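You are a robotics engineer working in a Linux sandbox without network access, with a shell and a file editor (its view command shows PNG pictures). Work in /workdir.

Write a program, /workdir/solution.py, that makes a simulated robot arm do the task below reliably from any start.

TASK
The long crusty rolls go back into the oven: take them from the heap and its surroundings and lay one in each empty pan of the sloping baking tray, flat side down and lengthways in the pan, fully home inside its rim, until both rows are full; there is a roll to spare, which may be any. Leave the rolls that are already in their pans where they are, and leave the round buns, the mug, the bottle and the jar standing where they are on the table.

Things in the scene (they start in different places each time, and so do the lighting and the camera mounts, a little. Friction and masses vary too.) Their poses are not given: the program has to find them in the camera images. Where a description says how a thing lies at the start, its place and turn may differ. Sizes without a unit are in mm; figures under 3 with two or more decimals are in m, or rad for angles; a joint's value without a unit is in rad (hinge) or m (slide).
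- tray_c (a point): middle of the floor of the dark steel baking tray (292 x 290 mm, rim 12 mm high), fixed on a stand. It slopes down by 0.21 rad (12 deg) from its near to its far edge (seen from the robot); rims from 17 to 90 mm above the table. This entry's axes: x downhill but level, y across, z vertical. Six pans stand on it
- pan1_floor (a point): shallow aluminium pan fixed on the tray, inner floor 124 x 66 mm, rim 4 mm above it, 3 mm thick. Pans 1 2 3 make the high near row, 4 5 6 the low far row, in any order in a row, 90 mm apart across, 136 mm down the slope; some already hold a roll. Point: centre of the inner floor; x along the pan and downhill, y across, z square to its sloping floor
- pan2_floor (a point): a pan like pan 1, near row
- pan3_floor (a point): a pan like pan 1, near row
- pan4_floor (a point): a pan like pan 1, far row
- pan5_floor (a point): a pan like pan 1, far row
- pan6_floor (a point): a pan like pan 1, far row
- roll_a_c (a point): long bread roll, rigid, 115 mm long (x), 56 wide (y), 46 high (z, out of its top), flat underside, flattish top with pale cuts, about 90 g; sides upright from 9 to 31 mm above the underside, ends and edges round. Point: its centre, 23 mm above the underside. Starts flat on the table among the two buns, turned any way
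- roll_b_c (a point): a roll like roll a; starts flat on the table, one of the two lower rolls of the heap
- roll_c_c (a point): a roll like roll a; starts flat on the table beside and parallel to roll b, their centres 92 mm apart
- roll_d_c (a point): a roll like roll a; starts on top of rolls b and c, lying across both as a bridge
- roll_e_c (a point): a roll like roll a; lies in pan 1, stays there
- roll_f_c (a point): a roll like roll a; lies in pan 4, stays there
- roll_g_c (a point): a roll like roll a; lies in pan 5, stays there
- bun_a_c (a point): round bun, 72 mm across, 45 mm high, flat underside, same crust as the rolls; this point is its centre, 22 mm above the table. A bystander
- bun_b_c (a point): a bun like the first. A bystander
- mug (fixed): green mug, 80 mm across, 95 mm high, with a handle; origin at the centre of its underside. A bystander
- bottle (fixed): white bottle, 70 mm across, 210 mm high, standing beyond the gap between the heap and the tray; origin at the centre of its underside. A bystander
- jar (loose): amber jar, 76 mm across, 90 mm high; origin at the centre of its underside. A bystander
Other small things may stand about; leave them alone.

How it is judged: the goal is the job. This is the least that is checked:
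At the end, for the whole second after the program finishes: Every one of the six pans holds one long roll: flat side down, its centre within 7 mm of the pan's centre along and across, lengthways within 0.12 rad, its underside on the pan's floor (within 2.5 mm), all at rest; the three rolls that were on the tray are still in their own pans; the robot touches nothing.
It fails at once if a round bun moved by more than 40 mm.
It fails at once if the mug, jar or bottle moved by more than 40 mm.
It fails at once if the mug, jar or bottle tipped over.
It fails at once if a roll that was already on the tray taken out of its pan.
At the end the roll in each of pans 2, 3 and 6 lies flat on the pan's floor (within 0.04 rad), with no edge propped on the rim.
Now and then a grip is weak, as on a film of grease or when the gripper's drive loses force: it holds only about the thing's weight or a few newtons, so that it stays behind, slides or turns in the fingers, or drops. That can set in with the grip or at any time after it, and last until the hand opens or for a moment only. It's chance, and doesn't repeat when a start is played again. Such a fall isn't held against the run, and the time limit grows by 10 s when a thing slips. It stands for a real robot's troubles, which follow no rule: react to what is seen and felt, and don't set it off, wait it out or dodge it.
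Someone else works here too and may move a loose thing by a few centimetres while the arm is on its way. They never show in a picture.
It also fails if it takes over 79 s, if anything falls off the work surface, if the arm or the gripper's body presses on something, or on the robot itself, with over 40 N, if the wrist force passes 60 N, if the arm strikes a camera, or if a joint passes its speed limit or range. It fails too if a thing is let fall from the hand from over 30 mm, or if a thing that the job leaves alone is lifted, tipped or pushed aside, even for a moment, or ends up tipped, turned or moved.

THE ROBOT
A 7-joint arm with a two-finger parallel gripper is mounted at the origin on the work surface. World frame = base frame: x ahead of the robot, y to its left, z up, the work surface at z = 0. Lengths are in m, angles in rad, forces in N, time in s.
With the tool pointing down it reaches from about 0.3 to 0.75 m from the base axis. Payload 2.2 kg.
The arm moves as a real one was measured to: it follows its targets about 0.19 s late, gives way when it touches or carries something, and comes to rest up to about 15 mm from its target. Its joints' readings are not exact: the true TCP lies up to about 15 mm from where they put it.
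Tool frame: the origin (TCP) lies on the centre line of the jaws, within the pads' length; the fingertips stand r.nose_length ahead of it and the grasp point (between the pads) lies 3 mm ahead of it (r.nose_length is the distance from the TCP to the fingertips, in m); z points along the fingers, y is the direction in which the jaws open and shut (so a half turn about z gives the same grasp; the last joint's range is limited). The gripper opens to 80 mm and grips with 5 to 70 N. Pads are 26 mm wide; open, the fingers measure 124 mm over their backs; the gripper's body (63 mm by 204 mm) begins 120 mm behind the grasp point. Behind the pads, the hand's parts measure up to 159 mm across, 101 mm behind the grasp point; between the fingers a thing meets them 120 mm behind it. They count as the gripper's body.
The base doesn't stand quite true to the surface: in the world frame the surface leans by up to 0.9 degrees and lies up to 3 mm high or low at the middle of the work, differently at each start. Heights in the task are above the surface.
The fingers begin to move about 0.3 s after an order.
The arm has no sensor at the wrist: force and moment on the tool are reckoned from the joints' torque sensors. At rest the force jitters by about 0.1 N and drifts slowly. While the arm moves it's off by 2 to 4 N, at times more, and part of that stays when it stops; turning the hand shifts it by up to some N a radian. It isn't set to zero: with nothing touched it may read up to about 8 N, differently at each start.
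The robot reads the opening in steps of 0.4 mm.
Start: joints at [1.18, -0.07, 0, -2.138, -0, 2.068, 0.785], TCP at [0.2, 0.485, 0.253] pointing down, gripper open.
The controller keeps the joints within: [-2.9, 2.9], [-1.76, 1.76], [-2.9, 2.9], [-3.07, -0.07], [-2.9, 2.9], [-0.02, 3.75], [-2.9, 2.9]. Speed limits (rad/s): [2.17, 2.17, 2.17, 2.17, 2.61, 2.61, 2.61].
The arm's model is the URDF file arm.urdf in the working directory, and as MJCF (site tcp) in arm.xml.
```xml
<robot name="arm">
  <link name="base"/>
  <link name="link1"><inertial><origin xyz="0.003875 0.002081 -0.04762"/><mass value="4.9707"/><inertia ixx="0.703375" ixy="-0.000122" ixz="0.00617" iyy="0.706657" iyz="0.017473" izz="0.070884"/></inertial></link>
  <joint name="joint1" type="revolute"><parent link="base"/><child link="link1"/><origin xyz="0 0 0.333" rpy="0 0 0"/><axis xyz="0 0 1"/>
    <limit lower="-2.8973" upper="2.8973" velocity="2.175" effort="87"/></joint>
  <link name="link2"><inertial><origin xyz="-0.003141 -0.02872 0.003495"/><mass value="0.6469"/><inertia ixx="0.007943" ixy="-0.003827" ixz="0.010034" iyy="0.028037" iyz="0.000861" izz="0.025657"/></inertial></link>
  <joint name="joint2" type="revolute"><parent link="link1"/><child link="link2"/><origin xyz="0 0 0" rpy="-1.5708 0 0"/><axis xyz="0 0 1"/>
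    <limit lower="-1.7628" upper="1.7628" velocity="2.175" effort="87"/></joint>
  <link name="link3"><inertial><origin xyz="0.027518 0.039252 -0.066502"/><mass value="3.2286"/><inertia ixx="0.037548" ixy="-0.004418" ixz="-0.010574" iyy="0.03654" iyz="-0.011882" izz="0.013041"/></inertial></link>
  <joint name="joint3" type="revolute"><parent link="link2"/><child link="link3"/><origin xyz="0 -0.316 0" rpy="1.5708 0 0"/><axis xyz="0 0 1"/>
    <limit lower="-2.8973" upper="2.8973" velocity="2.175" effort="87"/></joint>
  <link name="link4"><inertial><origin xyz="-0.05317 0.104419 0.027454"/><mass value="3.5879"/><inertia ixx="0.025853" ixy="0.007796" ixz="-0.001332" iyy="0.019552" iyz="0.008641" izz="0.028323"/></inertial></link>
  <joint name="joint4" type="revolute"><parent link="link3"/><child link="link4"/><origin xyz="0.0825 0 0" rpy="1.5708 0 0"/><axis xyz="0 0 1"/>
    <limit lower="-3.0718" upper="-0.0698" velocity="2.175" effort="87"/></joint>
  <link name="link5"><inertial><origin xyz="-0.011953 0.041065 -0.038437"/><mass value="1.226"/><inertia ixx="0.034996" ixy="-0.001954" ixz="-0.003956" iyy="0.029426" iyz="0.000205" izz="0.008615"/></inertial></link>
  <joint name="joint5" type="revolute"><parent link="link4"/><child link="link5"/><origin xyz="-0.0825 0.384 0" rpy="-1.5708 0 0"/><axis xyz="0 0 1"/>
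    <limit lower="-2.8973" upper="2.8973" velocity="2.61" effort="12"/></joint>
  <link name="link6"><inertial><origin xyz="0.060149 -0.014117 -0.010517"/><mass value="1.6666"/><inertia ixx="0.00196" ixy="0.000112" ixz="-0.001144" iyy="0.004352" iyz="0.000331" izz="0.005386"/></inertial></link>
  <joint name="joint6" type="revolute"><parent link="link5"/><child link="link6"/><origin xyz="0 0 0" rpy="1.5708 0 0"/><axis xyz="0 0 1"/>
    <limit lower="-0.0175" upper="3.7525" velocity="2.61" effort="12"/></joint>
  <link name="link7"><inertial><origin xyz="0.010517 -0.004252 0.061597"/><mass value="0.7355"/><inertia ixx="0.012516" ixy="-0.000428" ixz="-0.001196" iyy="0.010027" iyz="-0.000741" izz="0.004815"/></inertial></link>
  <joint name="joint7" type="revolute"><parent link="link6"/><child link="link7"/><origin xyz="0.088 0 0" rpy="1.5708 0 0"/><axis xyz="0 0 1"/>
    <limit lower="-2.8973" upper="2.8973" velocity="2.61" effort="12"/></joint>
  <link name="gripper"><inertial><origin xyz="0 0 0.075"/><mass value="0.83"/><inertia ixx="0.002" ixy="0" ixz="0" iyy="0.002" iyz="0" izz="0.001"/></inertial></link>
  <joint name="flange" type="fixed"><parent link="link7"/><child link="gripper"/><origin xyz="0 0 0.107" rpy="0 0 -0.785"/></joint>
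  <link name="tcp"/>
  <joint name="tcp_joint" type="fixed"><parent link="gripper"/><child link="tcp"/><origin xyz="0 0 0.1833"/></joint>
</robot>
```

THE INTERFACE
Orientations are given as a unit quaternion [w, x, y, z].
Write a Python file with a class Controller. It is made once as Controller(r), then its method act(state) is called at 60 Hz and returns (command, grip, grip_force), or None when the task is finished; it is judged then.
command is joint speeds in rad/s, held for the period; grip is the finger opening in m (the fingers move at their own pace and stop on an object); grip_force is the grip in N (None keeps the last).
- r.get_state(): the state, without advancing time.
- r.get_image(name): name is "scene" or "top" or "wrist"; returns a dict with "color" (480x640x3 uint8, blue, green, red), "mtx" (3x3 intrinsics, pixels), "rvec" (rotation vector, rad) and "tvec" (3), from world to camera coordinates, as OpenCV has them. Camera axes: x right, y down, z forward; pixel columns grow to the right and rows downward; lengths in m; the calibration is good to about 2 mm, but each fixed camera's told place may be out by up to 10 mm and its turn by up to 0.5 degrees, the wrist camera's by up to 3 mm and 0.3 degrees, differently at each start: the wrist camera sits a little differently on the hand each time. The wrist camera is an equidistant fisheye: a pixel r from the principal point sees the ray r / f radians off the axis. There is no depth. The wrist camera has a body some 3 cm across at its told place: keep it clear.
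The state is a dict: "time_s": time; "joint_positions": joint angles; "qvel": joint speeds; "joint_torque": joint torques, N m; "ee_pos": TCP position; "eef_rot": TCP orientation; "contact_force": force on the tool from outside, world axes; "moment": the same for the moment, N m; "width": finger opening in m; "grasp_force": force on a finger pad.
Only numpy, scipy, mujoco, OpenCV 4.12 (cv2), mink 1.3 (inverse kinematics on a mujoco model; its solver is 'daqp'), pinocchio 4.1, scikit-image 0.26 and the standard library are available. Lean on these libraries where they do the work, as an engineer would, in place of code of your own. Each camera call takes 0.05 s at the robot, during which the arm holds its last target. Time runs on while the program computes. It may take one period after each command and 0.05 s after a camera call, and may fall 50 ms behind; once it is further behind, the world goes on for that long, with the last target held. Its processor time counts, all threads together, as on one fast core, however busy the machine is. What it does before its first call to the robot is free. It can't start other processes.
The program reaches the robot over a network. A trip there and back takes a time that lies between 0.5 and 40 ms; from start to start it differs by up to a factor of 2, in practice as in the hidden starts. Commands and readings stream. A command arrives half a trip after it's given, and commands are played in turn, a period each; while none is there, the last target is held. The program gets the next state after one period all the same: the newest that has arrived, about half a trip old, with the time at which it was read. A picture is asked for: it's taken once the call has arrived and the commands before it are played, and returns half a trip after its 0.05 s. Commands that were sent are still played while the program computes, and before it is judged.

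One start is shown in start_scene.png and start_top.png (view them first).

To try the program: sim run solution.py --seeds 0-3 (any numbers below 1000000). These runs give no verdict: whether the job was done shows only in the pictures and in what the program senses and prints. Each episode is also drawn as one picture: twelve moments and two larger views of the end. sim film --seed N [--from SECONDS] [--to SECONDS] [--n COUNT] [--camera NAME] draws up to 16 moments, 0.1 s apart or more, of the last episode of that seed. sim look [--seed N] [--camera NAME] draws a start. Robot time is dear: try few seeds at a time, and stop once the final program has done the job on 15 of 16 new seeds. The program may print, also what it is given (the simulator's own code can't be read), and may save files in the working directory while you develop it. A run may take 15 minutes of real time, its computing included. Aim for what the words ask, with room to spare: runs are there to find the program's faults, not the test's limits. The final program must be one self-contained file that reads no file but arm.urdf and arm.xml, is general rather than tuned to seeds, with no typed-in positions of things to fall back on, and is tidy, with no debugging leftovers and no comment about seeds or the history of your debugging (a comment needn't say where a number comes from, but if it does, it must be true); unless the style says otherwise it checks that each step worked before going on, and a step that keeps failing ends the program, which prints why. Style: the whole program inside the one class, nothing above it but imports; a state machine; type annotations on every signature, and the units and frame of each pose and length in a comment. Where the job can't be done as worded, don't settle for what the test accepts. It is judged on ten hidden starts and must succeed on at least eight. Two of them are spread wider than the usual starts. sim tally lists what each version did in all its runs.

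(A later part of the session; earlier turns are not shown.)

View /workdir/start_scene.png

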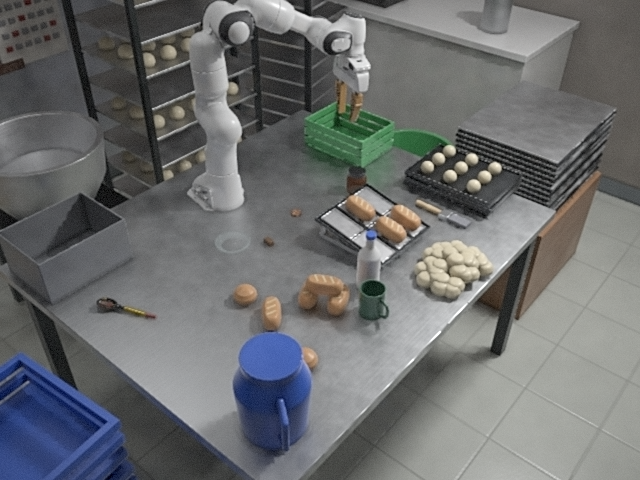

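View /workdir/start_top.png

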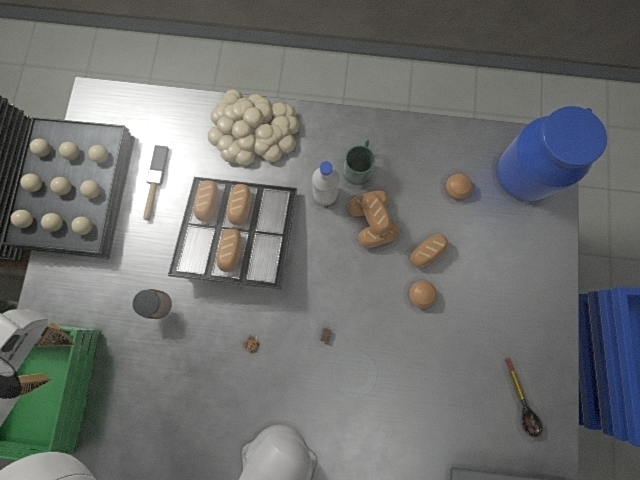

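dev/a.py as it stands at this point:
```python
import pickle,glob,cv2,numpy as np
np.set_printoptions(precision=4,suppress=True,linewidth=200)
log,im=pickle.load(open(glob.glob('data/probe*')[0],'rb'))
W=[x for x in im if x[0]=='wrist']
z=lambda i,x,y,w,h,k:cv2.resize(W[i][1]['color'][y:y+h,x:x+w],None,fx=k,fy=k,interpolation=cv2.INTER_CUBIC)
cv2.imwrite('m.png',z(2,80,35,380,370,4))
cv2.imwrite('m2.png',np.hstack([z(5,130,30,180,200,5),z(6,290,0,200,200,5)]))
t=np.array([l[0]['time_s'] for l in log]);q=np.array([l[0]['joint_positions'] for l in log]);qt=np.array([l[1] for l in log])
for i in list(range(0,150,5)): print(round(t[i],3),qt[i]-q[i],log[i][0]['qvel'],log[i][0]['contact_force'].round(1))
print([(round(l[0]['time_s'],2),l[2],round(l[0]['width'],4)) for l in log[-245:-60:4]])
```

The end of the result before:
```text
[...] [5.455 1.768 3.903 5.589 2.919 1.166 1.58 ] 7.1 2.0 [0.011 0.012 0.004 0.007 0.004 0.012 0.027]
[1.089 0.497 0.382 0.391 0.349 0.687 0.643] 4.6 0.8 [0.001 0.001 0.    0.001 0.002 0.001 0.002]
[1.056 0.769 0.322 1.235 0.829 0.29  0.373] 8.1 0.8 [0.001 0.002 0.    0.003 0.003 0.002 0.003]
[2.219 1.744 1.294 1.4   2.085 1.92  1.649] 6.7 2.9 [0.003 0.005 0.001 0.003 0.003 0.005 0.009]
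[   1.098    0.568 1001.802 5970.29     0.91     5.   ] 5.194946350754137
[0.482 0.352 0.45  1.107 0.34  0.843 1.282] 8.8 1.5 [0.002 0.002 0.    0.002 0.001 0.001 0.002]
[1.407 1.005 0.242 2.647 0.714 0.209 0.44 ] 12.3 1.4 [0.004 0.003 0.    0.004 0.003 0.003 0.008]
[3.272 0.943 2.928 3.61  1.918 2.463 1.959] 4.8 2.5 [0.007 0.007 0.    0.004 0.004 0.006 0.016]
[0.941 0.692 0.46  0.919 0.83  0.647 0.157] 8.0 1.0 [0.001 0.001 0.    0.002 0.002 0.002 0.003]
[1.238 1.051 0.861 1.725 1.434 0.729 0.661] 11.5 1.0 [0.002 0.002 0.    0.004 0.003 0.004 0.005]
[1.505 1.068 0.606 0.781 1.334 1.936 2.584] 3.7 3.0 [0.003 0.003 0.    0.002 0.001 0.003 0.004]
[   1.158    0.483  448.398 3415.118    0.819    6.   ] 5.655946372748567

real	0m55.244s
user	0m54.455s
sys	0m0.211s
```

```bash
cd /workdir; cat > solution.py <<'E'
from collections import Counter, deque
from dataclasses import dataclass
from enum import Enum, auto
from itertools import combinations, product
from typing import Any, Callable, Generator, Optional, Sequence

import cv2
import mink
import mujoco
import numpy as np
from scipy.interpolate import CubicSpline
from scipy.spatial import cKDTree
from scipy.spatial.transform import Rotation


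class Controller:
    """Lays a long roll in each empty pan of the sloping tray.

    Lengths are in m, angles in rad, forces in N, times in s. A pose is a 4x4 matrix, in the
    world frame unless its comment names another. Frames:
      world  the robot's base frame, as the joint readings give it
      tool   origin at the TCP, z along the fingers, y across the jaws
      roll   origin at its centre, x along it, z out of its top
      tray   origin amid the six pan floors, x down the slope, z square to the floors

    The held roll and its pan are measured in the same wrist picture, so that the errors of the
    joint readings and of the camera's mount drop out of the placing.

    Each state is a generator: it yields joint speeds, one per period, and returns the next state.
    """

    class State(Enum):
        SURVEY = auto()       # fixed cameras: roughly where the tray and the bottle are
        CHECK_TRAY = auto()   # wrist camera: which pans are done, does anything lie astray
        FIND_ROLL = auto()    # wrist camera: choose a roll on the table
        APPROACH = auto()     # hover over the chosen roll and measure it again
        GRASP = auto()
        LIFT = auto()
        CARRY = auto()
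        SEAT = auto()         # lower the roll into its pan under visual control
        PUT_ASIDE = auto()    # lay a roll that can't go into a pan on the table
        RELEASE = auto()
        DONE = auto()
        FAILED = auto()

    class Unable(Exception):
        """The job can't go on; the message says why."""

    @dataclass
    class View:
        """A picture and what is derived from it."""
        extrinsic: np.ndarray   # pose of the world in the camera frame
        matrix: np.ndarray      # intrinsics, px
        fisheye: bool
        hsv: np.ndarray
        red: np.ndarray         # red channel: crust and pans are both light in it
        light: np.ndarray       # green channel, NaN where the hand hides the scene
        warmth: np.ndarray      # red minus blue, NaN where the hand hides the scene
        crust: np.ndarray       # mask of bread, cuts included
        cuts: np.ndarray        # mask of the pale cuts

    Steps = Generator[np.ndarray, None, Any]

    PERIOD = 1 / 60             # s
    MAX_TRIES = 4               # the same trouble this often ends the program

    # Roll, in the roll frame (m): superelliptic layers of (z, half length, half width).
    ROLL_LAYERS = ((-0.023, 0.0500, 0.0220), (-0.020, 0.0543, 0.0245), (-0.014, 0.0575, 0.0280),
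                   (0.008, 0.0575, 0.0280), (0.015, 0.0550, 0.0262), (0.020, 0.0510, 0.0232),
                   (0.023, 0.0440, 0.0170))
    ROLL_EXPONENT = 2.75
    ROLL_HALF = np.array([0.0575, 0.028, 0.023])
    CUT_SPACING, CUT_LENGTH, CUT_WIDTH, CUT_Z = 0.0245, 0.0306, 0.006, 0.024
    CUT_ANGLE = -1.07           # rad about the roll's z

    # Tray: sizes and pan centres in the tray frame (m), height above the table (m), slope (rad).
    TRAY_HALF = np.array([0.146, 0.145])
    PAN_HALF = np.array([0.065, 0.036])     # over the rim
    PAN_RIM = 0.004
    PANS = np.array(list(product((-0.068, 0.068), (-0.09, 0.0, 0.09))))
    TRAY_HEIGHT, TRAY_SLOPE = 0.050, 0.21
    BOTTLE_RADIUS, BOTTLE_HEIGHT = 0.035, 0.21      # m

    # Handling.
    GRIP_FORCE = 35.0           # N
    TIP_HEIGHT = 0.010          # m, fingertips above a held roll's underside: clear of a pan's rim
    WIDE, NARROW = 0.078, 0.067     # m, finger openings
    LOOK_HEIGHT = 0.30          # m, world z of the TCP for an overview
    LOOK_SETBACK = 0.09         # m, world x from the TCP to the middle of that overview
    CARRY_HEIGHT = 0.18         # m, world z of the TCP: a held roll clears all but the bottle
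    HOVER = 0.055               # m, above a grasp or a seat, along the roll's z
    DOWN = np.diag([1.0, -1.0, -1.0, 1.0])      # pose of the tool pointing down

    # The arm's own impedance and friction, fitted to its recorded motion: Cartesian terms at the
    # flange in world axes (N/m, N m/rad, and per speed), then joint terms (N m/rad, N m s/rad, N m).
    FLANGE_STIFFNESS = np.array([400.0, 400, 400, 15, 15, 15])
    FLANGE_DAMPING = np.array([37.0, 37, 37, 2, 2, 2])
    JOINT_STIFFNESS = np.array([40.0, 30, 50, 25, 35, 25, 10])
    JOINT_DAMPING = np.array([5.6, 6.6, 6.0, 5.9, 4.0, 2.4, 1.2])
    JOINT_FRICTION = np.array([0.74, 0.76, 0.68, 0.61, 0.72, 0.66, 0.26])
    DELAY = 5                   # periods from a command until the readings show it
    PLAN_SPEED, COMMAND_SPEED = 1.4, 2.1    # rad/s, caps on planned and on commanded joint speeds

    def __init__(self, r: Any) -> None:
        self.robot = r
        self.model = mujoco.MjModel.from_xml_path("arm.xml")
        self.data = mujoco.MjData(self.model)
        self.configuration = mink.Configuration(self.model)
        self.tcp_task = mink.FrameTask("tcp", "site", position_cost=1.0, orientation_cost=0.3)
        self.elbow_task = mink.PostureTask(self.model, cost=np.array([0, 0, 0.05, 0, 0, 0, 0]))
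        self.elbow_task.set_target(np.zeros(7))
        self.limits = [mink.ConfigurationLimit(self.model, min_distance_from_limits=0.08)]

        # Shapes (m): the roll's surface and cut edges in the roll frame, pan rims in the tray frame.
        angle = np.linspace(0, 2 * np.pi, 64, endpoint=False)
        ring = np.c_[np.cos(angle), np.sin(angle)]
        ring /= np.linalg.norm(ring, self.ROLL_EXPONENT, axis=1, keepdims=True)
        self.roll_shape = np.vstack([np.c_[ring * (a, b), np.full(64, z)] for z, a, b in self.ROLL_LAYERS])
        self.cut_edges = np.hstack([
            self.rectangle(self.pose((k * self.CUT_SPACING, 0, self.CUT_Z), yaw=self.CUT_ANGLE),
                           (self.CUT_LENGTH / 2, self.CUT_WIDTH / 2), (8, 2)) for k in (-1, 0, 1)])
        self.pan_edges = np.hstack([self.rectangle(self.pose((*pan, self.PAN_RIM)), self.PAN_HALF, (20, 12))
                                    for pan in self.PANS])

        # Servo.
        self.state: dict[str, Any] = {}
        self.reference: deque[np.ndarray] = deque(maxlen=self.DELAY + 1)    # wanted joint angles, rad
        self.target = np.zeros(7)       # joint target as the robot has summed it, rad
        self.friction = np.zeros(7)     # share of each joint's friction being pushed against
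        self.trim = np.zeros(7)         # integral term, rad
        self.opening = self.WIDE        # m

        # What is known of the scene and of the roll being handled.
        self.mount = np.eye(4)          # pose of the wrist camera in the tool frame
        self.tray = np.eye(4)           # pose
        self.bottle = np.zeros(2)       # m, xy in the tray's level frame: see bottle_position
        self.given: Optional[set[int]] = None   # pans that were full at the start
        self.empty: list[int] = []      # pans still to fill
        self.pan = 0                    # pan being filled
        self.roll = np.eye(4)           # pose of the chosen roll where it lies
        self.upright = True             # whether it lies on its flat side
        self.held = np.eye(4)           # its pose in the tool frame, as planned and then as seen
        self.spare_spot = np.zeros(2)   # m, world xy of a free place on the table
        self.troubles: Counter[str] = Counter()
        self.machine = self.run()

    def act(self, state: dict[str, Any]) -> Optional[tuple[np.ndarray, float, float]]:
        self.state = state
        speeds = next(self.machine, None)
        return None if speeds is None else (speeds, self.opening, self.GRIP_FORCE)

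    # ---------------------------------------------------------------- state machine

    def run(self) -> Steps:
        self.target = np.array(self.state["joint_positions"])
        self.reference.extend([self.target.copy()] * (self.DELAY + 1))
        state = self.State.SURVEY
        while state not in (self.State.DONE, self.State.FAILED):
            try:
                state = yield from getattr(self, state.name.lower())()
            except self.Unable as why:
                print(f"Gave up in {state.name}: {why}")
                state = self.State.FAILED
        yield from self.wait(0.2)

    def retry(self, trouble: str, state: State) -> State:
        """Counts a trouble and passes on the state that deals with it, unless it keeps coming."""
        self.troubles[trouble] += 1
        if self.troubles[trouble] >= self.MAX_TRIES:
            raise self.Unable(f"{trouble}, {self.MAX_TRIES} times")
        print(f"{self.state['time_s']:.1f} s: {trouble}")
        return state

    def survey(self) -> Steps:
        yield from self.wait(self.PERIOD)
        image = self.robot.get_image("wrist")
        self.mount = np.linalg.inv(self.extrinsic(image) @ self.tool(self.state["joint_positions"]))
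        top = self.look("top")
        middle = self.pose((0.5, 0, self.TRAY_HEIGHT), pitch=self.TRAY_SLOPE)   # of the arm's reach
        tray = self.find_tray(top, self.match_tray(top, middle, 0.4, 0.7))
        if tray is None:
            return self.retry("the top camera shows no tray", self.State.SURVEY)
        bottle = self.find_bottle(top)
        if bottle is None:
            bottle = self.find_bottle(self.look("scene"))
        if bottle is None:
            return self.retry("the bottle is not to be seen", self.State.SURVEY)
        self.tray, self.bottle = tray, bottle - tray[:2, 3]
        return self.State.CHECK_TRAY

    def check_tray(self) -> Steps:
        self.opening = self.WIDE
        yield from self.travel(self.overview(self.tray[:2, 3]))
        view = self.look("wrist")
        tray = self.find_tray(view, self.tray)
        if tray is None:
            return self.retry("the wrist camera shows no tray", self.State.CHECK_TRAY)
        self.tray = tray
        rolls = self.find_rolls(view)
        on_tray = [roll for roll in rolls if self.over_tray(roll[:3, 3])]
        if self.given is None:
            self.given = {pan for pan in range(6) if self.covered(view, pan)}
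        full, astray = set(self.given), []
        for roll in on_tray:
            pan = self.nearest_pan(roll)
            shift, turn = self.offset(self.seat_pose(pan), roll)
            if pan in self.given and np.linalg.norm(shift) < 0.025:
                continue
            if np.abs(shift).max() < 0.0055 and np.abs(turn).max() < 0.08:
                full.add(pan)
            else:
                astray.append(roll)
        # The pans farthest from the bread come first, so that no roll is carried over a new one.
        self.empty = sorted(set(range(6)) - full, key=lambda pan: -self.seat_pose(pan)[1, 3])
        if not self.empty:
            print(f"All six pans are full after {self.state['time_s']:.1f} s")
            return self.State.DONE
        self.pan, self.upright = self.empty[0], True
        overturned = self.find_overturned(view, rolls)
        if overturned is not None:
            self.upright = False
            self.choose_grasp(view, [overturned], rolls + [overturned])
            return self.retry("a roll lies overturned on the tray", self.State.APPROACH)
        if astray:
            self.pan = self.nearest_pan(astray[0], self.empty)
            self.choose_grasp(view, astray[:1], rolls)
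            return self.retry("a roll lies astray on the tray", self.State.APPROACH)
        return self.State.FIND_ROLL

    def find_roll(self) -> Steps:
        self.opening = self.WIDE
        for place in self.bread_places(self.look("top")):
            yield from self.travel(self.overview(place))
            view = self.look("wrist")
            rolls = self.find_rolls(view)
            free = [roll for roll in rolls if not self.over_tray(roll[:3, 3])
                    and not any(self.lies_on(other, roll) for other in rolls)]
            if self.choose_grasp(view, free, rolls) > -0.004:
                self.spare_spot = self.free_spot(view, place)
                return self.State.APPROACH
        return self.retry("no roll can be grasped on the table", self.State.CHECK_TRAY)

    def approach(self) -> Steps:
        yield from self.travel(self.holding(self.roll, self.HOVER))
        for _ in range(3):
            roll = self.find_again(self.look("wrist"), self.roll)
            if roll is None:
                break
            shift, turn = self.offset(self.roll, roll)
            self.roll = roll
            if np.linalg.norm(shift[:2]) < 0.008 and abs(turn[2]) < 0.1:
                return self.State.GRASP
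            if np.linalg.norm(shift[:2]) > 0.02:
                break       # moved so far that its surroundings need a new look
            yield from self.move([self.holding(roll, self.HOVER)])
        return self.retry("the roll is no longer where it was seen", self.start_over())

    def grasp(self) -> Steps:
        arrived = yield from self.move([self.holding(self.roll, 0.035), self.holding(self.roll)],
                                       pace=0.8, stop=self.touching())
        roll = self.find_again(self.look("wrist"), self.roll)
        if not arrived or (roll is not None and np.linalg.norm(self.offset(self.roll, roll)[0]) > 0.012):
            yield from self.withdraw()
            return self.retry("the fingers did not get round the roll", self.start_over())
        self.opening = 0.0
        yield from self.wait(0.5)
        yield from self.wait(0.6, until=lambda: self.state["grasp_force"] > 0.8 * self.GRIP_FORCE)
        yield from self.wait(0.1)
        if self.dropped() or self.state["grasp_force"] < 0.5 * self.GRIP_FORCE:
            yield from self.let_go()
            yield from self.withdraw()
            return self.retry("the grip is not firm", self.State.APPROACH)
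        return self.State.LIFT

    def lift(self) -> Steps:
        planned = self.held
        yield from self.move([self.holding(self.roll, 0.025)], stop=self.dropped)
        if not self.see_held(self.look("wrist")):
            yield from self.let_go()
            yield from self.withdraw()
            return self.retry("the roll stayed behind", self.start_over())
        shift, turn = self.offset(planned, self.held)
        if self.upright and (shift[2] < -0.008 or abs(turn[1]) > 0.25):
            yield from self.move([self.holding(self.roll)], pace=0.7, stop=self.touching())
            yield from self.let_go()
            yield from self.withdraw()
            self.held = planned
            return self.retry("the roll slid in the fingers", self.State.APPROACH)
        return self.State.CARRY if self.upright else self.State.PUT_ASIDE

    def carry(self) -> Steps:
        if (yield from self.travel(self.holding(self.seat_pose(self.pan), self.HOVER), stop=self.dropped)):
            return self.State.SEAT
        return self.retry("the roll fell on the way", self.State.CHECK_TRAY)

    def seat(self) -> Steps:
        ready, pressed = 0.010, -0.002      # m above the seat: just over the rim; on the floor
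        height = self.HOVER
        for _ in range(8):
            view = self.look("wrist")
            if not self.see_held(view):
                yield from self.let_go()
                yield from self.withdraw()
                return self.retry("the roll fell over its pan", self.State.CHECK_TRAY)
            tray, share = self.fit_tray(view, self.tray, (8, 6, 4, 3, 2, 2))
            if share > 0.4:
                self.tray = tray
            seat = self.seat_pose(self.pan)
            shift, turn = self.offset(seat, self.hand(view) @ self.held)
            if height == pressed and np.abs(shift[:2]).max() < 0.004 and shift[2] < 0.003:
                return self.State.RELEASE
            lined_up = np.abs(shift[:2]).max() < 0.002 and abs(turn[2]) < 0.03
            height = pressed if height == ready and lined_up else ready
            yield from self.move([self.holding(seat, height)], pace=0.8, stop=self.touching())
        yield from self.move([self.holding(self.seat_pose(self.pan))], pace=0.8, stop=self.touching())
        return self.retry("the roll would not line up with its pan", self.State.RELEASE)

    def put_aside(self) -> Steps:
        spot = self.pose((*self.spare_spot, self.ROLL_HALF[1]))
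        yield from self.travel(self.holding(spot, self.HOVER), stop=self.dropped)
        if not self.dropped():
            yield from self.move([self.holding(spot, -0.01)], pace=0.4, stop=self.touching())
        return self.State.RELEASE

    def release(self) -> Steps:
        yield from self.let_go()
        yield from self.withdraw()
        return self.State.CHECK_TRAY

    def start_over(self) -> State:
        """The state that looks afresh at the place where the chosen roll lay."""
        return self.State.CHECK_TRAY if self.over_tray(self.roll[:3, 3]) else self.State.FIND_ROLL

    # ---------------------------------------------------------------- planning

    def seat_pose(self, pan: int) -> np.ndarray:
        """Pose of a roll that is home in the pan."""
        return self.tray @ self.pose((*self.PANS[pan], self.ROLL_HALF[2]))

    def nearest_pan(self, roll: np.ndarray, pans: Sequence[int] = range(6)) -> int:
        return min(pans, key=lambda pan: np.linalg.norm((self.seat_pose(pan) - roll)[:3, 3]))

    def over_tray(self, points: np.ndarray) -> np.ndarray:
        """Whether world points (m) lie within the tray's outline."""
        return np.all(np.abs(self.apply(np.linalg.inv(self.tray), points)[..., :2]) < self.TRAY_HALF, axis=-1)

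    def lies_on(self, upper: np.ndarray, lower: np.ndarray) -> bool:
        gap = (upper - lower)[:3, 3]    # m, world
        return bool(gap[2] > 0.012 and np.linalg.norm(gap[:2]) < 0.085)

    def overview(self, place: np.ndarray) -> np.ndarray:
        """Tool pose from which the wrist camera sees round a place (m, world xy) past the fingers."""
        spot = place - (self.LOOK_SETBACK, 0)
        spot *= np.clip(np.linalg.norm(spot), 0.3, 0.62) / np.linalg.norm(spot)
        return self.pose((*spot, self.LOOK_HEIGHT)) @ self.DOWN

    def holding(self, roll: np.ndarray, height: float = 0.0) -> np.ndarray:
        """Tool pose that has the held roll `height` (m, along its z) above the pose `roll`."""
        return roll @ self.pose((0, 0, height)) @ np.linalg.inv(self.held)

    def choose_grasp(self, view: View, choices: list[np.ndarray], rolls: list[np.ndarray]) -> float:
        """Picks the roll, its end, the hand's lean and the opening with the most room, there and at
        the pan. Returns that room (m)."""
        options = []
        for roll in choices:
            obstacles = self.obstacles(view, roll, rolls)
            for flip, lean, opening in product((0, np.pi), (0, -0.2, 0.2, -0.4), (self.WIDE, self.NARROW)):
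                rise = self.TIP_HEIGHT + self.robot.nose_length - self.ROLL_HALF[2] + 0.008 * abs(lean)
                grasp = self.pose((0, 0, rise), pitch=lean) @ self.DOWN     # tool in the roll frame
                turned = roll @ self.pose(yaw=flip)
                tool = turned @ grasp
                yaw = abs(np.arctan2(tool[1, 0], tool[0, 0]))
                if yaw > 2.3:
                    continue
                room = min(self.finger_room(tool, opening, obstacles), self.bottle_room(tool))
                score = (min(room, 0.012) + min(self.bottle_room(tool), 0.025)
                         + min(self.bottle_room(self.seat_pose(self.pan) @ grasp), 0.025)
                         - 0.01 * abs(lean) - 0.001 * yaw + 0.1 * opening + 0.1 * roll[2, 3]
                         - 0.03 * (1 + tool[2, 2]) + 3 * min(room, 0))
                options.append((score, room, turned, grasp, opening))
        for _, room, roll, grasp, opening in sorted(options, key=lambda option: -option[0]):
            if self.reachable(roll @ grasp) and self.reachable(self.seat_pose(self.pan) @ grasp):
                self.roll, self.held, self.opening = roll, np.linalg.inv(grasp), opening
                return room
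        return -np.inf

    def obstacles(self, view: View, chosen: np.ndarray, rolls: list[np.ndarray]) -> np.ndarray:
        """World points (m) on the other rolls, and on all else that is coloured, taken as bun-high."""
        coloured = ((view.hsv[..., 1] > 80) & (view.hsv[..., 2] > 40) & np.isfinite(view.light))
        points = self.on_plane(view, self.unexplained(view, coloured, rolls), self.pose((0, 0, 0.025)))
        points[:, 2] = 0.04
        return np.vstack([points] + [self.apply(roll, self.roll_shape) for roll in rolls if roll is not chosen])

    def finger_room(self, tool: np.ndarray, opening: float, obstacles: np.ndarray) -> float:
        """Gap (m) between the open fingers and those world points that stand above their tips."""
        x, y, z = self.apply(np.linalg.inv(tool), obstacles).T
        beside = np.hypot(np.maximum(np.abs(x) - 0.013, 0), np.maximum(np.abs(y) - opening / 2, 0)) - 0.018
        return float(np.min(beside[z < self.robot.nose_length + 0.004], initial=1.0))

    def bottle_room(self, tool: np.ndarray) -> float:
        """Gap (m) between the bottle and the hand with its camera and a held roll."""
        heights = np.linspace(0, self.BOTTLE_HEIGHT, 15)
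        axis = np.c_[np.tile(self.tray[:2, 3] + self.bottle, (15, 1)), heights]
        axis = self.apply(np.linalg.inv(tool), axis)
        boxes = np.array([                                  # centre and half sizes, m, tool frame
            [(0, 0, -0.2), (0.032, 0.102, 0.083)],          # body
            [(0, 0, -0.09), (0.015, 0.08, 0.03)],           # finger roots
            [(0, 0, -0.02), (0.013, 0.062, 0.042)],         # fingers
            [(0, 0, 0.009), self.ROLL_HALF],
            [self.mount[:3, 3], (0.02, 0.02, 0.02)]])
        gaps = np.maximum(np.abs(axis[:, None] - boxes[:, 0]) - boxes[:, 1], 0)
        beside = np.linalg.norm(gaps[..., :2], axis=-1) - self.BOTTLE_RADIUS
        return float(np.where(gaps[..., 2] > 0.008, np.maximum(beside, gaps[..., 2]), beside).min())

    def free_spot(self, view: View, near: np.ndarray) -> np.ndarray:
        """World xy (m) of the emptiest place in reach round `near` (m, world xy)."""
        coloured = (view.hsv[..., 1] > 80) | view.crust | np.isnan(view.light)
        taken = self.on_plane(view, np.argwhere(coloured[::3, ::3])[:, ::-1] * 3.0, self.pose((0, 0, 0.025)))
        spots = near + np.mgrid[-0.15:0.15:13j, -0.2:0.2:17j].reshape(2, -1).T
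        room = np.min([cKDTree(taken[:, :2]).query(spots)[0],
                       np.linalg.norm(spots - self.tray[:2, 3], axis=1) - 0.2,
                       np.linalg.norm(spots - self.tray[:2, 3] - self.bottle, axis=1) - 0.08,
                       0.78 - np.linalg.norm(spots, axis=1)], axis=0)
        return spots[room.argmax()]

    # ---------------------------------------------------------------- motion

    def tool(self, joints: np.ndarray) -> np.ndarray:
        """Tool pose at these joint angles (rad)."""
        self.configuration.update(np.asarray(joints))
        return self.configuration.get_transform_frame_to_world("tcp", "site").as_matrix()

    def solve(self, tool: np.ndarray, joints: np.ndarray, rounds: int) -> Optional[np.ndarray]:
        """Joint angles (rad) for a tool pose, starting from `joints`; None if it's out of reach."""
        self.configuration.update(joints)
        self.tcp_task.set_target(mink.SE3.from_matrix(tool))
        for _ in range(rounds):
            step = mink.solve_ik(self.configuration, [self.tcp_task, self.elbow_task], 1.0, "daqp",
                                 damping=1e-5, limits=self.limits)
            self.configuration.integrate_inplace(step * min(1, 0.4 / (np.abs(step).max() + 1e-9)), 1.0)
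            if np.abs(step).max() < 2e-3:
                break
        error = self.tcp_task.compute_error(self.configuration)
        return self.configuration.q if np.linalg.norm(error) < 0.003 else None

    def reachable(self, tool: np.ndarray) -> bool:
        return self.solve(tool, self.reference[-1], 25) is not None

    def travel(self, goal: np.ndarray, stop: Optional[Callable[[], bool]] = None) -> Steps:
        """Goes up, across and down to a tool pose, keeping to the robot's side of the bottle."""
        start = self.tool(self.reference[-1])
        if np.linalg.norm((goal - start)[:2, 3]) < 0.02:
            return (yield from self.move([goal], stop=stop))
        up, over = start.copy(), goal.copy()
        for way in (up, over):
            way[2, 3] = max(way[2, 3], self.CARRY_HEIGHT)
        for detour in np.arange(0, 0.2, 0.03):      # m, towards the base
            middle = self.between(up, over, 0.5)
            middle[:2, 3] *= 1 - detour / np.linalg.norm(middle[:2, 3])
            room = min(self.bottle_room(self.between(middle, end, share))
                       for end in (up, over) for share in (0, 0.3, 0.6))
            if room > min(0.04, self.bottle_room(up), self.bottle_room(over)):
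                break
        return (yield from self.move([up, middle, over, goal] if detour else [up, over, goal], stop=stop))

    def move(self, goals: list[np.ndarray], pace: float = 1.0, stop: Optional[Callable[[], bool]] = None) -> Steps:
        """Moves through tool poses with rounded corners and settles. Brakes early if `stop` says so,
        and returns whether it got to the end."""
        path = self.plan(goals, pace)
        slowing = min(1.0, self.PLAN_SPEED / (np.abs(path(path.x, 1)).max() + 1e-9))
        time, rate, braking = 0.0, 1.0, False
        while time < path.x[-1] and rate > 0:
            braking = braking or bool(stop and stop())
            if braking:
                rate -= 0.1 / np.clip(np.abs(path(time, 1)).max() * 2, 0.3, 2.5)
            time = min(time + self.PERIOD * slowing * max(rate, 0), path.x[-1])
            yield self.servo(path(time))
        yield from self.wait(0.15)
        yield from self.wait(0.3, until=lambda: np.abs(self.state["qvel"]).max() < 0.015)
        return not (braking or (stop and stop()))

    def plan(self, goals: list[np.ndarray], pace: float) -> CubicSpline:
        """Joint angles (rad) over time (s): minimum-jerk legs that overlap at the corners."""
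        start = last = self.tool(self.reference[-1])
        legs, end, previous = [], 0.0, 0.0
        for goal in goals:
            shift = (goal - last)[:3, 3]
            turn = Rotation.from_matrix(goal[:3, :3] @ last[:3, :3].T).as_rotvec()
            length, angle = np.linalg.norm(shift), np.linalg.norm(turn)
            if length < 1e-4 and angle < 1e-3:
                continue
            duration = max(0.3, 2.3 * np.sqrt(length), 1.1 * np.sqrt(angle), 1.35 * angle) / pace
            begin = end - 0.45 * min(duration, previous)
            legs.append((begin, duration, shift, turn))
            last, end, previous = goal, begin + duration, duration
        times = np.linspace(0, max(end, 0.05), int(end / 0.07) + 3)
        joints = [self.reference[-1]]
        for time in times[1:]:
            tool = start.copy()
            for begin, duration, shift, turn in legs:
                phase = np.clip((time - begin) / duration, 0, 1)
                share = phase ** 3 * (10 - 15 * phase + 6 * phase ** 2)
                tool[:3, 3] += share * shift
                tool[:3, :3] = cv2.Rodrigues(share * turn)[0] @ tool[:3, :3]
            joints.append(self.solve(tool, joints[-1], 6))
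            if joints[-1] is None:
                raise self.Unable("the way leads out of the arm's reach")
        return CubicSpline(times, joints, bc_type="clamped")

    def servo(self, joints: np.ndarray) -> np.ndarray:
        """Joint speeds (rad/s) that bring the arm to `joints` (rad). The target leads by as much as
        the arm's springs must stretch against inertia, damping and friction; feedback does the rest."""
        self.reference.append(joints)
        step = joints - self.reference[-2]
        speed = step / self.PERIOD
        acceleration = (step - self.reference[-2] + self.reference[-3]) / self.PERIOD ** 2
        error = self.reference[0] - self.state["joint_positions"]
        self.friction = np.clip(self.friction + 3000 * step + 13 * np.clip(error, -0.004, 0.004), -1, 1)
        self.trim = np.clip(self.trim + 0.7 * self.PERIOD * error, -0.03, 0.03)

        self.data.qpos[:] = joints
        mujoco.mj_forward(self.model, self.data)
        jacobian, torque = np.zeros((6, 7)), np.zeros(7)
        mujoco.mj_jacBody(self.model, self.data, jacobian[:3], jacobian[3:], self.model.body("gripper").id)
        mujoco.mj_mulM(self.model, self.data, torque, acceleration)
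        torque += (jacobian.T @ (self.FLANGE_DAMPING * (jacobian @ speed)) + self.JOINT_DAMPING * speed
                   + self.JOINT_FRICTION * self.friction)
        stiffness = jacobian.T * self.FLANGE_STIFFNESS @ jacobian + np.diag(self.JOINT_STIFFNESS)
        wanted = np.clip(joints + np.linalg.solve(stiffness, torque) + self.trim + error, *self.model.jnt_range.T)
        command = np.clip((wanted - self.target) / self.PERIOD, -self.COMMAND_SPEED, self.COMMAND_SPEED)
        self.target = self.target + command * self.PERIOD
        return command

    def wait(self, duration: float, until: Optional[Callable[[], bool]] = None) -> Steps:
        for _ in range(round(duration / self.PERIOD)):
            if until and until():
                return
            yield self.servo(self.reference[-1])

    def touching(self) -> Callable[[], bool]:
        """A test of whether something has come to push the tool up."""
        before = self.state["contact_force"][2]
        return lambda: self.state["contact_force"][2] - before > 9.0

    def dropped(self) -> bool:
        return self.state["width"] < 0.035

    def let_go(self) -> Steps:
        self.opening = self.NARROW
        yield from self.wait(1.2, until=lambda: self.state["width"] > self.NARROW - 0.003)

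    def withdraw(self) -> Steps:
        """Backs the tool out along the fingers."""
        yield from self.move([self.tool(self.reference[-1]) @ self.pose((0, 0, -self.HOVER))])

    # ---------------------------------------------------------------- pictures

    def look(self, camera: str) -> View:
        return self.make_view(self.robot.get_image(camera), camera == "wrist", self.state["width"])

    def make_view(self, image: dict[str, Any], fisheye: bool, width: float) -> View:
        """`width` is the finger opening (m) in the picture."""
        colour = cv2.GaussianBlur(image["color"], (0, 0), 0.7)
        blue, green, red = cv2.split(colour.astype(np.float32))
        hsv = cv2.cvtColor(colour, cv2.COLOR_BGR2HSV)
        hidden = np.zeros(red.shape, np.uint8)
        view = self.View(self.extrinsic(image), image["mtx"], fisheye, hsv, red, green, red - blue, hidden, hidden)
        if fisheye:
            for part in self.hand_parts(width):
                pixels = self.project(view, self.apply(self.hand(view), part))
                cv2.fillConvexPoly(hidden, cv2.convexHull(pixels.astype(np.int32)), 1)
        seen = hidden == 0
        view.light[~seen] = view.warmth[~seen] = np.nan
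        brown = (cv2.inRange(hsv, (5, 75, 70), (18, 200, 255)) > 0) & seen
        bread = cv2.morphologyEx(brown.astype(np.uint8), cv2.MORPH_CLOSE, np.ones((17, 17))) > 0
        view.cuts = bread & seen & (green > 0.86 * red) & (blue < 0.88 * green)
        view.crust = brown | view.cuts
        return view

    def hand_parts(self, width: float) -> list[np.ndarray]:
        """Convex point sets (m, tool frame) round the fingers and the body, with room for the mount's error."""
        tip = self.robot.nose_length + 0.003
        sections = ((tip, 0.006), (-0.02, 0.027), (-0.05, 0.04), (-0.1, 0.046), (-0.14, 0.046))    # z, thickness
        fingers = [np.array([(x, side * (width / 2 + y), z) for z, thickness in sections
                             for x in (-0.017, 0.017) for y in (-0.003, thickness)]) for side in (-1, 1)]
        body = [np.array(list(product((0, 0.036), (y, y + 0.02), (-0.115,)))) for y in np.arange(-0.11, 0.1, 0.02)]
        return fingers + body

    def hand(self, view: View) -> np.ndarray:
        """Tool pose at which a wrist picture was taken."""
        return np.linalg.inv(self.mount @ view.extrinsic)

    def project(self, view: View, points: np.ndarray) -> np.ndarray:
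        """Pixels of world points (m)."""
        local = self.apply(view.extrinsic, points)
        radius = np.hypot(local[..., 0], local[..., 1]) + 1e-12
        scale = np.arctan2(radius, local[..., 2]) / radius if view.fisheye else 1 / local[..., 2]
        return local[..., :2] * scale[..., None] * view.matrix[0, 0] + view.matrix[:2, 2]

    def on_plane(self, view: View, pixels: np.ndarray, plane: np.ndarray) -> np.ndarray:
        """World points (m) at which the pixels' rays meet the xy plane of the pose `plane`."""
        flat = (pixels - view.matrix[:2, 2]) / view.matrix[0, 0]
        angle = np.linalg.norm(flat, axis=-1, keepdims=True)
        depth = np.cos(angle) / np.sinc(angle / np.pi) if view.fisheye else np.ones_like(angle)
        camera = np.linalg.inv(view.extrinsic)
        rays = np.concatenate([flat, depth], axis=-1) @ camera[:3, :3].T
        reach = (plane - camera)[:3, 3] @ plane[:3, 2] / np.minimum(rays @ plane[:3, 2], -1e-3)
        return camera[:3, 3] + rays * reach[..., None]

    def unexplained(self, view: View, mask: np.ndarray, rolls: list[np.ndarray]) -> np.ndarray:
        """Every second pixel, each way, of the solid parts of a mask that aren't on these rolls."""
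        mask = mask.astype(np.uint8)
        for roll in rolls:
            pixels = self.project(view, self.apply(roll, self.roll_shape * 1.06))
            cv2.fillConvexPoly(mask, cv2.convexHull(pixels.astype(np.int32)), 0)
        mask = cv2.morphologyEx(mask, cv2.MORPH_OPEN, np.ones((7, 7)))
        return np.argwhere(mask[::2, ::2])[:, ::-1] * 2.0

    # ---------------------------------------------------------------- fitting shapes to edges

    def find_edges(self, view: View, channel: np.ndarray, pose: np.ndarray, edges: np.ndarray,
                   reach: int) -> np.ndarray:
        """Looks across each model edge, up to `reach` px, for the steepest fall of the channel.

        `edges` holds start and end points (m, in the frame `pose`). Each row returned is one edge in
        view: its middle (m, same frame), its outward normal, and the pixel found (NaN for none).
        """
        start, end = self.project(view, self.apply(pose, edges))
        normals = (end - start)[:, ::-1] * (1, -1)
        normals /= np.linalg.norm(normals, axis=1, keepdims=True) + 1e-12
        offsets = np.arange(-reach - 1, reach + 1.1, 0.5)
        pixels = ((start + end)[:, None] / 2 + normals[:, None] * offsets[:, None]).astype(np.float32)
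        profiles = cv2.remap(channel, pixels, None, cv2.INTER_CUBIC, borderValue=np.nan)
        falls = np.nan_to_num(profiles[:, :-2] - profiles[:, 2:])
        rows, best = np.arange(len(falls)), falls[:, 1:-1].argmax(axis=1) + 1
        before, peak, after = (falls[rows, best + k] for k in (-1, 0, 1))
        fraction = 0.25 * (after - before) / np.maximum(2 * peak - before - after, 1e-6)
        found = pixels[rows, best + 1] + normals * fraction[:, None]
        found[(peak < 6) | (peak < before) | (peak < after)] = np.nan
        return np.c_[edges.mean(axis=0), normals, found][np.isfinite(profiles[:, len(offsets) // 2])]

    def fit(self, view: View, guess: np.ndarray, spread: Sequence[float], reaches: Sequence[int],
            search: Callable[[np.ndarray, int], np.ndarray]) -> tuple[np.ndarray, float]:
        """Moves a pose until the model's edges lie on those that `search` finds in the picture.

        `spread` is how far off the guess may be (m and rad, in its own frame). Returns the pose and
        the share of the edges in view that it explains.
        """
        pose, share = guess, 0.0
        for reach in reaches:
            matches = search(pose, reach)
            count = len(matches)
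            matches = matches[np.isfinite(matches[:, -1])]
            if len(matches) < 20:
                return pose, 0.0
            points, normals, found = np.split(matches, (3, 5), axis=1)
            motions = np.concatenate([np.zeros((1, *points.shape)), np.eye(3)[:, None] + 0 * points,
                                      np.cross(np.eye(3)[:, None], points)])
            for _ in range(2):
                errors = ((self.project(view, self.apply(pose, points + 1e-5 * motions)) - found) * normals).sum(-1)
                weights = 1 / np.sqrt(1 + (errors[0] / (0.25 * reach)) ** 2)
                drift = np.r_[self.offset(guess, pose, symmetric=False)]
                step = np.linalg.lstsq(np.r_[((errors[1:] - errors[0]) * weights).T / 1e-5, np.diag(1 / np.array(spread))],
                                       -np.r_[errors[0] * weights, drift / spread], rcond=None)[0]
                pose = pose @ self.from_vectors(step[:3], step[3:])
            share = np.count_nonzero(np.abs(errors[0]) < 1.0) / count
        return pose, share

    def outline(self, view: View, roll: np.ndarray) -> np.ndarray:
        """Start and end points (m, roll frame) of the pieces of a roll's silhouette."""
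        pixels = self.project(view, self.apply(roll, self.roll_shape)).astype(np.float32)
        corners = cv2.convexHull(pixels, returnPoints=False)[:, 0]
        return self.roll_shape[np.array([corners, np.roll(corners, -1)])]

    def fit_roll(self, view: View, guess: np.ndarray, tilt: float) -> tuple[np.ndarray, float]:
        """Fits the cuts and the silhouette; `tilt` (rad) is how far the guess may lean wrongly."""
        def search(pose: np.ndarray, reach: int) -> np.ndarray:
            return np.vstack([self.find_edges(view, view.light, pose, self.cut_edges, reach),
                              self.find_edges(view, view.warmth, pose, self.outline(view, pose), 2 * reach)])
        return self.fit(view, guess, (0.02, 0.02, 0.02, tilt, tilt, 0.3), (5, 4, 3, 2, 2), search)

    def fit_tray(self, view: View, guess: np.ndarray, reaches: Sequence[int]) -> tuple[np.ndarray, float]:
        """Fits the pans' rims, which are lighter than the tray round them."""
        sharp = np.where(cv2.dilate(view.crust.astype(np.uint8), np.ones((7, 7))) > 0, np.nan, view.light)
        soft = cv2.blur(sharp, (1, 1))
        tilt = 0.005 if view.fisheye else 0.001
        return self.fit(view, guess, (0.01, 0.01, tilt, tilt, tilt, 0.03), reaches, lambda pose, reach:
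                        self.find_edges(view, soft if reach > 4 else sharp, pose, self.pan_edges, reach))

    # ---------------------------------------------------------------- finding things

    def match_tray(self, view: View, guess: np.ndarray, reach: float, turn: float) -> np.ndarray:
        """Rough tray pose, within `reach` (m) and `turn` (rad) of a guess, by template matching."""
        cell, half = 0.004, 36      # m per cell; cells from the template's middle to its edge
        grid = np.moveaxis(np.mgrid[-half:half + 1, -half:half + 1], 0, -1) * cell
        template = np.any([np.all(np.abs(grid - pan) < self.PAN_HALF, axis=-1) for pan in self.PANS], axis=0)
        template = cv2.GaussianBlur(template.astype(np.float32), (0, 0), 0.8)
        size = half + round(reach / cell)
        grid = np.moveaxis(np.mgrid[-size:size + 1, -size:size + 1, 0:1], 0, -1)[:, :, 0] * cell
        picture = np.where(np.isnan(view.light), 110, np.minimum(cv2.blur(view.red, (2, 2)), 170))
        best, best_score = guess, -1.0
        for yaw in np.arange(-turn, turn + 0.01, 0.04):
            plane = self.pose(guess[:3, 3], self.heading(guess) + yaw, self.TRAY_SLOPE)
            pixels = self.project(view, self.apply(plane, grid)).astype(np.float32)
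            flat = cv2.remap(picture, pixels, None, cv2.INTER_LINEAR, borderValue=110)
            _, score, _, (column, row) = cv2.minMaxLoc(cv2.matchTemplate(flat, template, cv2.TM_CCOEFF))
            if score > best_score:
                centre = self.on_plane(view, pixels[row + half, column + half], self.pose(guess[:3, 3]))
                best, best_score = self.pose(centre, self.heading(plane), self.TRAY_SLOPE), score
        return best

    def find_tray(self, view: View, guess: np.ndarray) -> Optional[np.ndarray]:
        tray, share = self.fit_tray(view, self.match_tray(view, guess, 0.04, 0.04),
                                    (6, 6, 4, 3, 2, 2) if view.fisheye else (2, 2, 2))
        return tray if share > 0.4 else None

    def covered(self, view: View, pan: int) -> bool:
        """Whether there is bread where a roll in the pan would be."""
        pixels = self.project(view, self.apply(self.seat_pose(pan), self.roll_shape * 0.6)).astype(np.float32)
        return bool(cv2.remap(view.crust.astype(np.float32), pixels[None], None, cv2.INTER_NEAREST).mean() > 0.4)

    def blobs(self, view: View, mask: np.ndarray, height: float) -> list[tuple[np.ndarray, float]]:
        """Centre (m, world xy) and area (m^2) of each patch of a mask in reach, at a world z (m)."""
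        found = []
        for contour in cv2.findContours(mask.astype(np.uint8), cv2.RETR_EXTERNAL, cv2.CHAIN_APPROX_SIMPLE)[0]:
            points = self.on_plane(view, contour[:, 0], self.pose((0, 0, height)))[:, :2]
            moments = cv2.moments((points * 1000).astype(np.float32))
            if moments["m00"] > 0:
                centre = np.array([moments["m10"], moments["m01"]]) / moments["m00"] / 1000
                if centre[0] > 0.15 and 0.25 < np.linalg.norm(centre) < 0.9:
                    found.append((centre, moments["m00"] / 1e6))
        return found

    def find_bottle(self, view: View) -> Optional[np.ndarray]:
        """World xy (m) of the bottle, from its small blue cap."""
        blue = cv2.inRange(view.hsv, (100, 90, 60), (125, 255, 255))
        caps = [centre for centre, area in self.blobs(view, blue, self.BOTTLE_HEIGHT - 0.008) if 2e-4 < area < 2e-3]
        return min(caps, key=np.linalg.norm, default=None)

    def bread_places(self, view: View) -> list[np.ndarray]:
        """World xy (m) of places to look for a roll: amid all the bread on the table, then at each piece."""
        pieces = sorted(((centre, area) for centre, area in self.blobs(view, view.crust, 0.03)
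                         if area > 0.003 and not self.over_tray(np.r_[centre, self.TRAY_HEIGHT])),
                        key=lambda piece: -piece[1])
        if not pieces:
            return []
        centres, areas = zip(*pieces)
        return [np.average(centres, axis=0, weights=np.square(areas)), *centres[:4]]

    def find_rolls(self, view: View) -> list[np.ndarray]:
        """Poses of the rolls that show all three cuts."""
        level = np.linalg.inv(view.extrinsic)[2, 3] - 1.0   # m, world z of a plane 1 m below the camera
        plane = self.pose((0, 0, level))
        cuts = []   # centre (m, on that plane), length (m), direction (rad)
        for contour in cv2.findContours(view.cuts.astype(np.uint8), cv2.RETR_EXTERNAL, cv2.CHAIN_APPROX_NONE)[0]:
            if len(contour) >= 20:
                points = self.on_plane(view, contour[:, 0], plane)[:, :2].astype(np.float32)
                centre, size, angle = cv2.minAreaRect(points * 1000)
                if 2.5 * min(size) < max(size) < 12 * min(size):
                    cuts.append((np.array(centre) / 1000, max(size) / 1000, np.radians(angle + 90 * (size[1] > size[0]))))
        camera = np.linalg.inv(view.extrinsic)[:3, 3]
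        rolls = []
        for first, last in combinations(cuts, 2):
            span, middle = last[0] - first[0], (first[0] + last[0]) / 2
            spacing, yaw = np.linalg.norm(span) / 2, np.arctan2(span[1], span[0])
            alike = [cut for cut in cuts if 0.7 < cut[1] / spacing < 2.0
                     and abs(np.sin(cut[2] - yaw - self.CUT_ANGLE)) < 0.45]
            inner = [cut for cut in alike if np.linalg.norm(cut[0] - middle) < 0.25 * spacing]
            if not inner or sum(cut is first or cut is last for cut in alike) < 2:
                continue
            top = camera + (np.r_[inner[0][0], level] - camera) * self.CUT_SPACING / spacing
            best, best_share = None, 0.55
            for pitch, bank in ((0, 0), (0.25, 0), (-0.25, 0), (0, 0.35), (0, -0.35), (0.55, 0), (-0.55, 0)):
                guess = self.lean_about_cuts(view, top, yaw, pitch, bank)
                roll, share = self.fit_roll(view, guess, 0.1)
                if share > best_share:
                    best, best_share = roll, share
                if best_share > 0.8:
                    break
            if best is not None:
                rolls.append(best)
        return rolls

    def lean_about_cuts(self, view: View, top: np.ndarray, yaw: float, pitch: float, bank: float) -> np.ndarray:
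        """Pose of a leaning roll whose cuts look spaced like those of a level one at `top` (m, world)."""
        camera = np.linalg.inv(view.extrinsic)[:3, 3]
        leaning = self.pose(top, yaw, pitch) @ self.from_vectors(np.zeros(3), np.array([bank, 0, 0]))
        ends = np.array([[-1.0, 0, 0], [1.0, 0, 0]]) * self.CUT_SPACING
        spans = [np.linalg.norm(np.subtract(*self.project(view, self.apply(pose, ends))))
                 for pose in (leaning, self.pose(top, yaw))]
        leaning[:3, 3] = camera + (top - camera) * spans[0] / spans[1]
        return leaning @ self.pose((0, 0, -self.CUT_Z))

    def find_again(self, view: View, expected: np.ndarray) -> Optional[np.ndarray]:
        """Pose of the roll nearest to an expected one, with its x the same way round."""
        if not self.upright:
            return expected
        roll, share = self.fit_roll(view, expected, 0.05)
        if share > 0.75:
            return roll
        rolls = self.find_rolls(view) + ([roll] if share > 0.6 else [])
        rolls = [roll for roll in rolls if np.linalg.norm((roll - expected)[:3, 3]) < 0.045]
        if not rolls:
            return None
        return rolls[0] @ self.pose(yaw=0 if rolls[0][:3, 0] @ expected[:3, 0] > 0 else np.pi)

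    def see_held(self, view: View) -> bool:
        """Measures how the roll lies in the hand; False if it's gone."""
        if self.dropped():
            return False
        roll = self.find_again(view, self.hand(view) @ self.held)
        if roll is not None:
            self.held = np.linalg.inv(self.hand(view)) @ roll
        return True

    def find_overturned(self, view: View, rolls: list[np.ndarray]) -> Optional[np.ndarray]:
        """Pose, with z up, of a roll on the tray that doesn't show its cuts."""
        plane = self.tray @ self.pose((0, 0, self.ROLL_HALF[1]))
        known = rolls + [self.seat_pose(pan) for pan in self.given]
        points = self.on_plane(view, self.unexplained(view, view.crust, known), plane)
        points = self.apply(np.linalg.inv(plane), points[self.over_tray(points)])[:, :2]
        if len(points) < 500:
            return None
        along = np.linalg.svd(points - points.mean(axis=0), full_matrices=False)[2][0]
        return plane @ self.pose((*points.mean(axis=0), 0), np.arctan2(along[1], along[0]))

    # ---------------------------------------------------------------- geometry

    @staticmethod
    def from_vectors(position: np.ndarray, rotation: np.ndarray) -> np.ndarray:
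        """Pose from a position (m) and a rotation vector (rad), in any one frame."""
        pose = np.eye(4)
        pose[:3, :3], pose[:3, 3] = cv2.Rodrigues(np.asarray(rotation, float))[0], np.ravel(position)
        return pose

    @classmethod
    def pose(cls, position: Sequence[float] = (0, 0, 0), yaw: float = 0.0, pitch: float = 0.0) -> np.ndarray:
        """Pose at a position (m), turned about z and then about its own y (rad), in any one frame."""
        return cls.from_vectors(position, (0, 0, yaw)) @ cls.from_vectors((0, 0, 0), (0, pitch, 0))

    @classmethod
    def extrinsic(cls, image: dict[str, Any]) -> np.ndarray:
        """Pose of the world in the camera frame."""
        return cls.from_vectors(image["tvec"], image["rvec"])

    @staticmethod
    def apply(pose: np.ndarray, points: np.ndarray) -> np.ndarray:
        """Points (m) from a pose's own frame into the frame that the pose is given in."""
        return points @ pose[:3, :3].T + pose[:3, 3]

    @staticmethod
    def heading(pose: np.ndarray) -> float:
        """Direction (rad) of a pose's x, seen from above."""
        return float(np.arctan2(pose[1, 0], pose[0, 0]))

    @classmethod
    def offset(cls, base: np.ndarray, pose: np.ndarray, symmetric: bool = True) -> tuple[np.ndarray, np.ndarray]:
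        """Shift (m) and rotation vector (rad) of a pose in the frame `base`; a roll's ends are alike."""
        relative = np.linalg.inv(base) @ pose
        if symmetric and relative[0, 0] < 0:
            relative = relative @ cls.pose(yaw=np.pi)
        return relative[:3, 3], cv2.Rodrigues(relative[:3, :3])[0].ravel()

    @classmethod
    def between(cls, start: np.ndarray, end: np.ndarray, share: float) -> np.ndarray:
        """The pose that share of the way from one pose to another."""
        shift, turn = cls.offset(start, end, symmetric=False)
        return start @ cls.from_vectors(share * shift, share * turn)

    @classmethod
    def rectangle(cls, pose: np.ndarray, half: Sequence[float], counts: tuple[int, int]) -> np.ndarray:
        """Start and end points (m, in the frame `pose` is given in) of short pieces of a rectangle's
        sides, clockwise and clear of its corners; `counts` pieces on its long and its short sides."""
        corners = np.array([(-1, 1, 0), (1, 1, 0), (1, -1, 0), (-1, -1, 0)]) * (*half, 0)
        sides = []
        for side, count in enumerate(counts * 2):
            start, end = corners[side], corners[(side + 1) % 4]
            inset = 0.002 / np.linalg.norm(end - start)
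            points = start + np.linspace(inset, 1 - inset, count + 1)[:, None] * (end - start)
            sides.append([points[:-1], points[1:]])
        return cls.apply(pose, np.hstack(sides))
E
cat > dev/off.py <<'E'
import sys,pickle,glob,time,cv2,numpy as np
sys.path.insert(0,'/workdir'); from solution import Controller
np.set_printoptions(precision=1,suppress=True,linewidth=200)
class R: nose_length=.022
def mk(): return Controller(R())
def draw(c,v,img,rolls=(),tray=None,k=1):
    m=cv2.resize(img,None,fx=k,fy=k,interpolation=cv2.INTER_CUBIC) if k!=1 else img.copy()
    hid=cv2.resize(np.isnan(v.light).astype(np.uint8),None,fx=k,fy=k)>0; m[hid]=m[hid]*.7
    def pts(X,col):
        for u in c.project(v,X): cv2.circle(m,tuple(np.round((u+.5)*k-.5).astype(int)),1 if k>1 else 0,col,-1)
    for r in rolls: pts(c.apply(r,c.outline(v,r).mean(0)),(255,0,0)); pts(c.apply(r,c.cut_edges.mean(0)),(255,0,0))
    if tray is not None: pts(c.apply(tray,c.pan_edges.mean(0)),(0,0,255))
    return m
def sheet(o,n,f='/workdir/m.png'):
    o=list(o)+[o[0]*0]*(-len(o)%n); cv2.imwrite(f,np.vstack([np.hstack(o[i:i+n]) for i in range(0,len(o),n)]))
E
cat > dev/t1.py <<'E'
from off import *
o=[]
for f in sorted(glob.glob('data/[eo]*.pkl')):
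    log,im=pickle.load(open(f,'rb')); c=mk(); w=im[2]
    c.mount=np.linalg.inv(c.extrinsic(w[1])@c.tool(w[3]['joint_positions']))
    t0=time.process_time(); top=c.make_view(im[0][1],False,.08)
    g=c.match_tray(top,c.pose((.5,0,.05),pitch=.21),.4,.7); g=c.match_tray(top,g,.04,.04); tr,sh=c.fit_tray(top,g,(2,2,2)); c.tray=tr
    print(f,'t',round(time.process_time()-t0,2),tr[:3,3]*1e3,round(c.heading(tr),3),round(sh,2),c.find_bottle(top)*1e3,c.find_bottle(c.make_view(im[1][1],False,.08)),np.array(c.bread_places(top)).ravel()*1e3)
    t0=time.process_time(); v=c.make_view(w[1],True,.08); t2,sh=c.fit_tray(v,c.match_tray(v,tr,.04,.04),(6,6,4,3,2,2)); c.tray=t2; t1=time.process_time()
    rs=c.find_rolls(v); print('  ',t2[:3,3]*1e3,t2[:3,2]*100,round(sh,2),round(t1-t0,2),round(time.process_time()-t1,2))
    for r in rs:
        print('     ',r[:3,3]*1e3,r[:3,2]*100,round(c.fit_roll(v,r,.1)[1],2),*( [x*k for x,k in zip(c.offset(c.seat_pose(c.nearest_pan(r)),r),(1e3,100))] if c.over_tray(r[:3,3]) else []))
    o.append(draw(c,v,w[1]['color'],rs,t2))
sheet(o,3)
E
OMP_NUM_THREADS=1 python dev/t1.py
```

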